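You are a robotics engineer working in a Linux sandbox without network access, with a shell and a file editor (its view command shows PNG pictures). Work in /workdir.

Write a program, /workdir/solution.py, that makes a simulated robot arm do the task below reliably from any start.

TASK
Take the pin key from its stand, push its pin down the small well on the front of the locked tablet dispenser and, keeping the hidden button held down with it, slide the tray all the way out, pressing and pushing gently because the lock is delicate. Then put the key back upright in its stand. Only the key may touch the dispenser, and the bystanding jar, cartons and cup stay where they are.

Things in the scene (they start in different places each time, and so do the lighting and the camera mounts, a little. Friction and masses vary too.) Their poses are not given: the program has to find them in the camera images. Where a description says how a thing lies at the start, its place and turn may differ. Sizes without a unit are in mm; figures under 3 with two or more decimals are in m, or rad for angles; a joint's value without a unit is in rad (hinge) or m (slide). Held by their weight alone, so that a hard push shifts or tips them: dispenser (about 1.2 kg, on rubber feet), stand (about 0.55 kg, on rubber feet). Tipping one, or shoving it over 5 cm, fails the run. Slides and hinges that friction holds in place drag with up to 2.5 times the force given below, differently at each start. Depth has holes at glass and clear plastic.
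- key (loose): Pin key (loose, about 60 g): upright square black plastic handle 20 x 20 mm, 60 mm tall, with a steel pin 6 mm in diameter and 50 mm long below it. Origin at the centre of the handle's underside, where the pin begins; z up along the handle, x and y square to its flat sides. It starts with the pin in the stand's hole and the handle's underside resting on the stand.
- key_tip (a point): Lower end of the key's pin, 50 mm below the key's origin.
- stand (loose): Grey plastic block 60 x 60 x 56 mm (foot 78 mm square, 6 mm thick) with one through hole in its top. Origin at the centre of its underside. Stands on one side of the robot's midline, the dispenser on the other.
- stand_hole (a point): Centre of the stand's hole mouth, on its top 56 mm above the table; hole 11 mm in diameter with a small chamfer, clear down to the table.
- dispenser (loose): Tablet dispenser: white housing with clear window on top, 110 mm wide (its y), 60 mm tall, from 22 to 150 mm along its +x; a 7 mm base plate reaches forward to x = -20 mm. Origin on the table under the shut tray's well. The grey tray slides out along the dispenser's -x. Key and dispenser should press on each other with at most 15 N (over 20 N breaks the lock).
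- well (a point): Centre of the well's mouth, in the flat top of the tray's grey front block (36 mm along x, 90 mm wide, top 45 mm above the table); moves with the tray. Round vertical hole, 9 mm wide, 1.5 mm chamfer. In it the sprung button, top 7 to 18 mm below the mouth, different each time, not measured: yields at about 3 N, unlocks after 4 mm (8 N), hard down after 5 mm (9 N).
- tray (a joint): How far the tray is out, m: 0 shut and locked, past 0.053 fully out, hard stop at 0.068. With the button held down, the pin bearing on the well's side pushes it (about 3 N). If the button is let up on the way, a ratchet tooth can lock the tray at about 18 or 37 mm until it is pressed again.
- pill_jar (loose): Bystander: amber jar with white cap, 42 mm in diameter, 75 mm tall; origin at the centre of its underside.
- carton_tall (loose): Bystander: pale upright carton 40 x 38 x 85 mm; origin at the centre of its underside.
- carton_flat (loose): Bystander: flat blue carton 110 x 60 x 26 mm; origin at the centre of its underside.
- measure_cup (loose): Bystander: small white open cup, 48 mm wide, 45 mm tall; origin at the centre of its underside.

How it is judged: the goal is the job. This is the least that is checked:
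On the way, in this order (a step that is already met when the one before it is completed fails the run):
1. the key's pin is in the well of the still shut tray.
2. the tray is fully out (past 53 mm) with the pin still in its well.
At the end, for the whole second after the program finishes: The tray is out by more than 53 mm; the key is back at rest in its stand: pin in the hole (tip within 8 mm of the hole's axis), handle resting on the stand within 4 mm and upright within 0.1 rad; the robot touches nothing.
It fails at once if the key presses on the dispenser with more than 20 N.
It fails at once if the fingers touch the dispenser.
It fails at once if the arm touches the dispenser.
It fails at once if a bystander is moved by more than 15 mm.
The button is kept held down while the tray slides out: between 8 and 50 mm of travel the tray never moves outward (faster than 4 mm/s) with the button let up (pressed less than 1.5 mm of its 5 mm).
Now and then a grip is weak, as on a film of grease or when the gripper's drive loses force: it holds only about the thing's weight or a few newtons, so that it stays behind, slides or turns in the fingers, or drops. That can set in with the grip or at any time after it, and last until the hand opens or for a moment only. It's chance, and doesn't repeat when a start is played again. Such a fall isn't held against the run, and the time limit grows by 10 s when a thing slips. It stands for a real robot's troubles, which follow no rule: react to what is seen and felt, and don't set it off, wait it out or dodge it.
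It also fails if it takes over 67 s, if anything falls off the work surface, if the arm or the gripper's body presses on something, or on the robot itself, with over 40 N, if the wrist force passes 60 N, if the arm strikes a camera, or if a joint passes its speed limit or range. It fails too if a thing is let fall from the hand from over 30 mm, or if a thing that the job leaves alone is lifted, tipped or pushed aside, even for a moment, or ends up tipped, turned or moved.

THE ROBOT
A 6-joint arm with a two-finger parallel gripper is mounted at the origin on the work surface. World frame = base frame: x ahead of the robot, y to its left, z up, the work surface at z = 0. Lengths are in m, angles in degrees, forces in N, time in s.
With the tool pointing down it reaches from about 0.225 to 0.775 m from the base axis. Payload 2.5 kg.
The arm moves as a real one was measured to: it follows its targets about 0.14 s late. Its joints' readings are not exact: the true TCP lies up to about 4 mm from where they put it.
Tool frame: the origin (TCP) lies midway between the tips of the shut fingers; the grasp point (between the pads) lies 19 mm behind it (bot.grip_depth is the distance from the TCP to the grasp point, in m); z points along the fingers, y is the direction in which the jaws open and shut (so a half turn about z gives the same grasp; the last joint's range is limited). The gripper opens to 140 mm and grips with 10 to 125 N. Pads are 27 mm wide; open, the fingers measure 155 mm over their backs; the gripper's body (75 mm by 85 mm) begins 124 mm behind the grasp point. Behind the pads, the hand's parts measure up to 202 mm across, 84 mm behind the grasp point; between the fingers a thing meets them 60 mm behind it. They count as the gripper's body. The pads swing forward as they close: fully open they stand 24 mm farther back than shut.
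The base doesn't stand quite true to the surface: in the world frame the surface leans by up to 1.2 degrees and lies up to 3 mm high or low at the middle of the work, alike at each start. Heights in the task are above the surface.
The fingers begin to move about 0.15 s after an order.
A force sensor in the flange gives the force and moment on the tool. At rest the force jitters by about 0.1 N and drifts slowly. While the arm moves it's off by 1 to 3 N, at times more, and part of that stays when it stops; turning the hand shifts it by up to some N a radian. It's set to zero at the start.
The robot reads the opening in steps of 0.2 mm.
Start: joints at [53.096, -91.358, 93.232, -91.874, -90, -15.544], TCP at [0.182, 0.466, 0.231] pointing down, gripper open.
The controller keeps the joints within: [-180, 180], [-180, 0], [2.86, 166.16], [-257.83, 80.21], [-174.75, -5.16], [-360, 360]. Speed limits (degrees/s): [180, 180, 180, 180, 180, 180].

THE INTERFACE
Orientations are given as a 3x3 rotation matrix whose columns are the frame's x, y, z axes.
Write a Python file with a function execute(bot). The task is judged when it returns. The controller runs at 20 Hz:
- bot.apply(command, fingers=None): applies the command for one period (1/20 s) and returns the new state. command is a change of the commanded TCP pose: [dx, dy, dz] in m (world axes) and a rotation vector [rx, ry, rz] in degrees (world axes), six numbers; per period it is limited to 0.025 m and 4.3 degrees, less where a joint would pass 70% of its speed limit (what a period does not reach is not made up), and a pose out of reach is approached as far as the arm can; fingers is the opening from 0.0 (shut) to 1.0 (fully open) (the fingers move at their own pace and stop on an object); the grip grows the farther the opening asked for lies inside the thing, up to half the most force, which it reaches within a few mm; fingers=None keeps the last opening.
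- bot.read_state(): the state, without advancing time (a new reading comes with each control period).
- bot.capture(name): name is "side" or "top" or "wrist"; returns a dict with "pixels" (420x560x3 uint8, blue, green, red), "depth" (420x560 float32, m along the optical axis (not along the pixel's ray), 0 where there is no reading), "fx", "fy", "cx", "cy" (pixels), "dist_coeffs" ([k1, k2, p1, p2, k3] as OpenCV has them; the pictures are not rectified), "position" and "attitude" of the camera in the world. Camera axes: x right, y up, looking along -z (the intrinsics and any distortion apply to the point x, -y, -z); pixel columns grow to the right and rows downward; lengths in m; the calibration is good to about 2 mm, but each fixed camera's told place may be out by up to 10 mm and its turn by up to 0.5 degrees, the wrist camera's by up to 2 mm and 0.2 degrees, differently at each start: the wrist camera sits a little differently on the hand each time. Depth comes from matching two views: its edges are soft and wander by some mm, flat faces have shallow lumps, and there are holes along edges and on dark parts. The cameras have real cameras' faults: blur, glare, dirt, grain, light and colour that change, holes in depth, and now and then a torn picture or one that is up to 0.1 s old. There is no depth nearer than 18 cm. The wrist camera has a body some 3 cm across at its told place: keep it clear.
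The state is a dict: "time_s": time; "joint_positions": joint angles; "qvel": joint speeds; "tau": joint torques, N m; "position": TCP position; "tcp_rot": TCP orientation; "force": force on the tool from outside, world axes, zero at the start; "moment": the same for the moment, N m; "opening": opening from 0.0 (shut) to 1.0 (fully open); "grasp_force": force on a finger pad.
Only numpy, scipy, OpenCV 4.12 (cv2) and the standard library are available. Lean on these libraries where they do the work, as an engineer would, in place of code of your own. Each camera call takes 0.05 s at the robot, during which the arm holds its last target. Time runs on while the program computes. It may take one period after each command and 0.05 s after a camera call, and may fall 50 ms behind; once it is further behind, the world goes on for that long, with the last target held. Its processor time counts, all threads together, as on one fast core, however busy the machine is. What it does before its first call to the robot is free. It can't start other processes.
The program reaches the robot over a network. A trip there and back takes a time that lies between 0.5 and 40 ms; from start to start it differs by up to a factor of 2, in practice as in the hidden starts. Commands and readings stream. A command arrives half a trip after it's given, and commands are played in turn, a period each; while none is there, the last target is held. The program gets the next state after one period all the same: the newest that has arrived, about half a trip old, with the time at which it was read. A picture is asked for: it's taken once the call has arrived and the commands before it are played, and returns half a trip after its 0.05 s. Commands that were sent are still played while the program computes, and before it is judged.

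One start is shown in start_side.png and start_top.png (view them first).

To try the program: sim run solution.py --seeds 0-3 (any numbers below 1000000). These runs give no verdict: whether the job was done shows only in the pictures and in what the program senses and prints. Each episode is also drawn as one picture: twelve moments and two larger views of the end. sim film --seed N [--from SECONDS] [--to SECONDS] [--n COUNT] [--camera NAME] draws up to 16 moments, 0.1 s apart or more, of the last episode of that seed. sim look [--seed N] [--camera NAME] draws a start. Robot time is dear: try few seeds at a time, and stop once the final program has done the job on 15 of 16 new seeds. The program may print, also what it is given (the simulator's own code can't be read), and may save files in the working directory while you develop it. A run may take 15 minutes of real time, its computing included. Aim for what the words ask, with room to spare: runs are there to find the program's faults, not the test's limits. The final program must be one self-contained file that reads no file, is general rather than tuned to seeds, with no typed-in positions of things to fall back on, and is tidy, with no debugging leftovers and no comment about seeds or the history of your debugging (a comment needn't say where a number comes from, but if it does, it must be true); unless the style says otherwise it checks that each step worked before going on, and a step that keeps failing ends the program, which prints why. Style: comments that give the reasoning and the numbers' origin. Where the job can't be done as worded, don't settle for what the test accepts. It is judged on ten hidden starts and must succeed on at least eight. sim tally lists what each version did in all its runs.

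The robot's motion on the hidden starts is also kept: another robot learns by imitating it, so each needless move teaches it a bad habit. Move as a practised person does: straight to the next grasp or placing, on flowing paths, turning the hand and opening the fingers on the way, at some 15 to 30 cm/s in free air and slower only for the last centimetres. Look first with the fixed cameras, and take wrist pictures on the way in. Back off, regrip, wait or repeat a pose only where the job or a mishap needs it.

View /workdir/start_side.png

View /workdir/start_top.png

```bash
cd /workdir; ls -la; sim --help; sim run --help; sim look --help; nproc; python3 -V; python3 -c "import matplotlib; print(1)"
```

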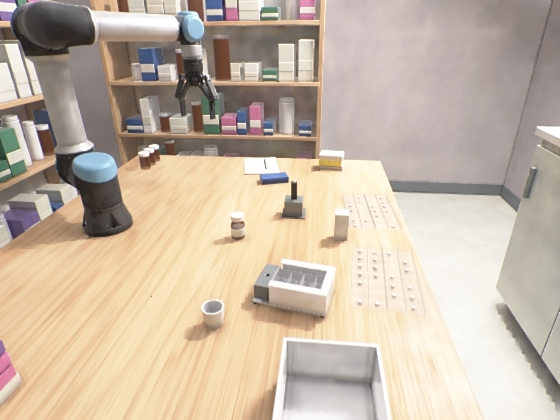

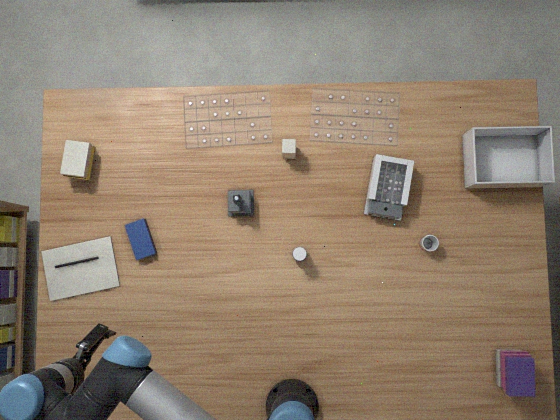

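```text
total 724
drwxr-xr-x  3 agent agent   4096 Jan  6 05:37 .
drwxr-xr-x 23 root  root    4096 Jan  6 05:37 ..
drwxr-xr-x  2 agent agent   4096 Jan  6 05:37 pics
-rw-r--r--  1 agent agent 286837 Jan  1  1970 start_side.png
-rw-r--r--  1 agent agent 434501 Jan  1  1970 start_top.png
usage: sim [-h] {run,look,film,tally} ...

positional arguments:
  {run,look,film,tally}

options:
  -h, --help            show this help message and exit
usage: sim run [-h] [--seeds SEEDS] [--film] program

positional arguments:
  program

options:
  -h, --help     show this help message and exit
  --seeds SEEDS
  --film
usage: sim look [-h] [--seed SEED] [--camera CAMERA]

options:
  -h, --help       show this help message and exit
  --seed SEED
  --camera CAMERA
4
Python 3.13.15
Traceback (most recent call last):
  File "<string>", line 1, in <module>
    import matplotlib; print(1)
    ^^^^^^^^^^^^^^^^^
ModuleNotFoundError: No module named 'matplotlib'
```

```bash
cd /workdir; mkdir -p d; cat > grab.py <<'E'
import numpy as np, pickle, time, os
def execute(bot):
    s=bot.read_state()
    print(s, bot.grip_depth, [a for a in dir(bot) if not a.startswith('_')])
    out={'state':s}
    for n in ['top','side','wrist','top','side']:
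        c=bot.capture(n); out.setdefault(n,[]).append(c)
        print(n,{k:v for k,v in c.items() if k not in('pixels','depth')})
    i=len([f for f in os.listdir('d') if f.startswith('g')])
    pickle.dump(out,open('d/g%d.pkl'%i,'wb'))
E
time sim run grab.py --seeds 0-5 > log0; head -80 log0; ls d pics; sim film --help
```

```text
seed 0: ran (1.57 s)
  peaks (forces smoothed over 0.04 s; joint_speed as a share of its limit): {'wrist_N': 0.04, 'joint_speed': 0.0}
  printed:
    {'time_s': 0.0, 'joint_positions': array([ 53.09599887, -91.35812043,  93.23169242, -91.87378245,
           -90.00021046, -15.54480335]), 'qvel': array([ 0.04073864, -0.01313512, -0.03125934, -0.07936275, -0.00655857,
           -0.02281646]), 'tau': array([ 9.15828638e-02, -2.23118356e+01, -2.37103195e+01, -2.66130208e+00,
            1.30725383e-02,  7.85763018e-03]), 'position': array([0.18210937, 0.4656658 , 0.23119886]), 'tcp_rot': array([[ 3.64213656e-01,  9.31315421e-01,  5.14292351e-06],
           [ 9.31315421e-01, -3.64213656e-01,  7.31579990e-07],
           [ 2.55445470e-06,  4.52323254e-06, -1.00000000e+00]]), 'force': array([0., 0., 0.]), 'moment': array([-4.12336059e-05, -5.80170008e-04,  3.50950871e-04]), 'grasp_force': 0.0, 'opening': 1.0004499999999998} 0.0188 ['PlanningError', 'apply', 'capture', 'grip_depth', 'read_state']
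    top {'fx': 516.25, 'fy': 516.25, 'cx': 283.78749999999997, 'cy': 215.88750000000002, 'dist_coeffs': array([0., 0., 0., 0., 0.]), 'position': array([0.38863725, 0.00817813, 1.51551552]), 'attitude': array([[-0.01020063,  0.99407302, -0.10823481],
           [-0.99988424, -0.00891802,  0.01232765],
           [ 0.01128935,  0.10834804,  0.99404892]])}
    side {'fx': 379.93375, 'fy': 379.435, 'cx': 279.43, 'cy': 208.17, 'dist_coeffs': array([-0.05131,  0.06301, -0.00028,  0.00131, -0.0217 ]), 'position': array([ 0.6637351 , -1.02361698,  0.56640973]), 'attitude': array([[ 0.99287015, -0.05954792,  0.10326134],
           [ 0.11893851,  0.43745674, -0.89133901],
           [ 0.00790501,  0.89726565,  0.44142029]])}
    wrist {'fx': 428.39124999999996, 'fy': 428.39124999999996, 'cx': 276.79625000000004, 'cy': 189.97875, 'dist_coeffs': array([0., 0., 0., 0., 0.]), 'position': array([0.18729118, 0.54272669, 0.45584449]), 'attitude': array([[ 9.31322359e-01,  3.54845061e-01,  8.19978472e-02],
           [-3.64195652e-01,  9.07680472e-01,  2.08513041e-01],
           [-4.38021967e-04, -2.24056116e-01,  9.74576146e-01]])}
    top {'fx': 516.25, 'fy': 516.25, 'cx': 283.78749999999997, 'cy': 215.88750000000002, 'dist_coeffs': array([0., 0., 0., 0., 0.]), 'position': array([0.38863725, 0.00817813, 1.51551552]), 'attitude': array([[-0.01020063,  0.99407302, -0.10823481],
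           [-0.99988424, -0.00891802,  0.01232765],
           [ 0.01128935,  0.10834804,  0.99404892]])}
    side {'fx': 379.93375, 'fy': 379.435, 'cx': 279.43, 'cy': 208.17, 'dist_coeffs': array([-0.05131,  0.06301, -0.00028,  0.00131, -0.0217 ]), 'position': array([ 0.6637351 , -1.02361698,  0.56640973]), 'attitude': array([[ 0.99287015, -0.05954792,  0.10326134],
           [ 0.11893851,  0.43745674, -0.89133901],
           [ 0.00790501,  0.89726565,  0.44142029]])}
seed 1: ran (1.57 s)
  peaks (forces smoothed over 0.04 s; joint_speed as a share of its limit): {'wrist_N': 0.04, 'joint_speed': 0.0}
  printed:
    {'time_s': 0.0, 'joint_positions': array([ 53.09599887, -91.35812043,  93.23169242, -91.87378245,
           -90.00021046, -15.5441158 ]), 'qvel': array([-0.00887157,  0.02183662, -0.02067834, -0.05249079,  0.13149114,
            0.03978023]), 'tau': array([ 9.58365719e-02, -2.23375578e+01, -2.37006110e+01, -2.65838902e+00,
            3.47484885e-02,  1.82780518e-02]), 'position': array([0.18210937, 0.4656658 , 0.23119886]), 'tcp_rot': array([[ 3.64224832e-01,  9.31311050e-01,  5.14292351e-06],
           [ 9.31311050e-01, -3.64224832e-01,  7.31579990e-07],
           [ 2.55450898e-06,  4.52320189e-06, -1.00000000e+00]]), 'force': array([0., 0., 0.]), 'moment': array([0.0067245 , 0.00448274, 0.00253387]), 'grasp_force': 0.0, 'opening': 1.0004499999999998} 0.0188 ['PlanningError', 'apply', 'capture', 'grip_depth', 'read_state']
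    top {'fx': 516.25, 'fy': 516.25, 'cx': 283.78749999999997, 'cy': 215.88750000000002, 'dist_coeffs': array([0., 0., 0., 0., 0.]), 'position': array([0.3661393 , 0.02044706, 1.53321472]), 'attitude': array([[-0.01993193,  0.99308184, -0.11572026],
           [-0.9997941 , -0.01935747,  0.00608598],
           [ 0.00380383,  0.11581774,  0.9932632 ]])}
    side {'fx': 379.93375, 'fy': 379.435, 'cx': 279.43, 'cy': 208.17, 'dist_coeffs': array([-0.05131,  0.06301, -0.00028,  0.00131, -0.0217 ]), 'position': array([ 0.66337604, -1.00954852,  0.58116131]), 'attitude': array([[ 0.99449952, -0.02417958,  0.101912  ],
           [ 0.10167562,  0.45653844, -0.88387483],
           [-0.02515503,  0.88937506,  0.45648573]])}
    wrist {'fx': 428.39124999999996, 'fy': 428.39124999999996, 'cx': 276.79625000000004, 'cy': 189.97875, 'dist_coeffs': array([0., 0., 0., 0., 0.]), 'position': array([0.1872926 , 0.54272588, 0.45584785]), 'attitude': array([[ 9.31322274e-01,  3.54845284e-01,  8.19978410e-02],
           [-3.64195867e-01,  9.07680415e-01,  2.08512914e-01],
           [-4.38010320e-04, -2.24055996e-01,  9.74576174e-01]])}
    top {'fx': 516.25, 'fy': 516.25, 'cx': 283.78749999999997, 'cy': 215.88750000000002, 'dist_coeffs': array([0., 0., 0., 0., 0.]), 'position': array([0.3661393 , 0.02044706, 1.53321472]), 'attitude': array([[-0.01993193,  0.99308184, -0.11572026],
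           [-0.9997941 , -0.01935747,  0.00608598],
           [ 0.00380383,  0.11581774,  0.9932632 ]])}
    side {'fx': 379.93375, 'fy': 379.435, 'cx': 279.43, 'cy': 208.17, 'dist_coeffs': array([-0.05131,  0.06301, -0.00028,  0.00131, -0.0217 ]), 'position': array([ 0.66337604, -1.00954852,  0.58116131]), 'attitude': array([[ 0.99449952, -0.02417958,  0.101912  ],
           [ 0.10167562,  0.45653844, -0.88387483],
           [-0.02515503,  0.88937506,  0.45648573]])}
seed 2: ran (1.58 s)
  peaks (forces smoothed over 0.04 s; joint_speed as a share of its limit): {'wrist_N': 0.04, 'joint_speed': 0.0}
  printed:
    {'time_s': 0.0, 'joint_positions': array([ 53.09599887, -91.35812043,  93.23169242, -91.87378245,
           -90.00021046, -15.5441158 ]), 'qvel': array([-0.01781786, -0.0229545 ,  0.08620425, -0.0236209 ,  0.09672961,
           -0.07556757]), 'tau': array([ 9.16533309e-02, -2.23548485e+01, -2.37110860e+01, -2.66169312e+00,
            1.48524246e-02, -1.41183764e-02]), 'position': array([0.18210937, 0.4656658 , 0.23119886]), 'tcp_rot': array([[ 3.64224832e-01,  9.31311050e-01,  5.14292351e-06],
           [ 9.31311050e-01, -3.64224832e-01,  7.31579990e-07],
           [ 2.55450898e-06,  4.52320189e-06, -1.00000000e+00]]), 'force': array([0., 0., 0.]), 'moment': array([-0.00010323,  0.00097692,  0.00073669]), 'grasp_force': 0.0, 'opening': 1.0004499999999998} 0.0188 ['PlanningError', 'apply', 'capture', 'grip_depth', 'read_state']
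    top {'fx': 516.25, 'fy': 516.25, 'cx': 283.78749999999997, 'cy': 215.88750000000002, 'dist_coeffs': array([0., 0., 0., 0., 0.]), 'position': array([0.38105078, 0.03559128, 1.54287255]), 'attitude': array([[ 0.01384817,  0.99329466, -0.11477778],
           [-0.99944131,  0.01724234,  0.02863176],
           [ 0.03041881,  0.11431716,  0.99297849]])}
    side {'fx': 379.93375, 'fy': 379.435, 'cx': 279.43, 'cy': 208.17, 'dist_coeffs': array([-0.05131,  0.06301, -0.00028,  0.00131, -0.0217 ]), 'position': array([ 0.66069958, -1.00291806,  0.60355051]), 'attitude': array([[ 0.99362635, -0.06792559,  0.08995998],
           [ 0.11147089,  0.47342497, -0.87375227],
           [ 0.01676084,  0.8782112 ,  0.47797925]])}
    wrist {'fx': 428.39124999999996, 'fy': 428.39124999999996, 'cx': 276.79625000000004, 'cy': 189.97875, 'dist_coeffs': array([0., 0., 0., 0., 0.]), 'position': array([0.18729467, 0.54272126, 0.45585238]), 'attitude': array([[ 9.31322274e-01,  3.54845284e-01,  8.19978410e-02],
           [-3.64195867e-01,  9.07680415e-01,  2.08512914e-01],
           [-4.38010320e-04, -2.24055996e-01,  9.74576174e-01]])}
    top {'fx': 516.25, 'fy': 516.25, 'cx': 283.78749999999997, 'cy': 215.88750000000002, 'dist_coeffs': array([0., 0., 0., 0., 0.]), 'position': array([0.38105078, 0.03559128, 1.54287255]), 'attitude': array([[ 0.01384817,  0.99329466, -0.11477778],
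           [-0.99944131,  0.01724234,  0.02863176],
           [ 0.03041881,  0.11431716,  0.99297849]])}
    side {'fx': 379.93375, 'fy': 379.435, 'cx': 279.43, 'cy': 208.17, 'dist_coeffs': array([-0.05131,  0.06301, -0.00028,  0.00131, -0.0217 ]), 'position': array([ 0.66069958, -1.00291806,  0.60355051]), 'attitude': array([[ 0.99362635, -0.06792559,  0.08995998],
           [ 0.11147089,  0.47342497, -0.87375227],
           [ 0.01676084,  0.8782112 ,  0.47797925]])}
seed 3: ran (1.58 s)
  peaks (forces smoothed over 0.04 s; joint_speed as a share of its limit): {'wrist_N': 0.04, 'joint_speed': 0.0}
  printed:
    {'time_s': 0.0, 'joint_positions': array([ 53.09599887, -91.35812043,  93.23169242, -91.87378245,
           -89.99952291, -15.5441158 ]), 'qvel': array([-0.02963241,  0.04503466,  0.04843448, -0.00934023,  0.03908755,
           -0.0587204 ]), 'tau': array([ 7.52357483e-02, -2.23838986e+01, -2.37155052e+01, -2.63968638e+00,
            2.41088038e-02, -2.80159926e-03]), 'position': array([0.18210607, 0.46566827, 0.23119886]), 'tcp_rot': array([[ 3.64224832e-01,  9.31311050e-01, -4.45278922e-06],
           [ 9.31311050e-01, -3.64224832e-01,  7.93729281e-06],
d:
g0.pkl
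g1.pkl
g2.pkl
g3.pkl
g4.pkl
g5.pkl

pics:
usage: sim film [-h] [--seed SEED] [--from START] [--to STOP] [--n N]
                [--camera CAMERA]

options:
  -h, --help       show this help message and exit
  --seed SEED
  --from START
  --to STOP
  --n N
  --camera CAMERA

real	0m12.738s
user	0m0.022s
sys	0m0.009s
```

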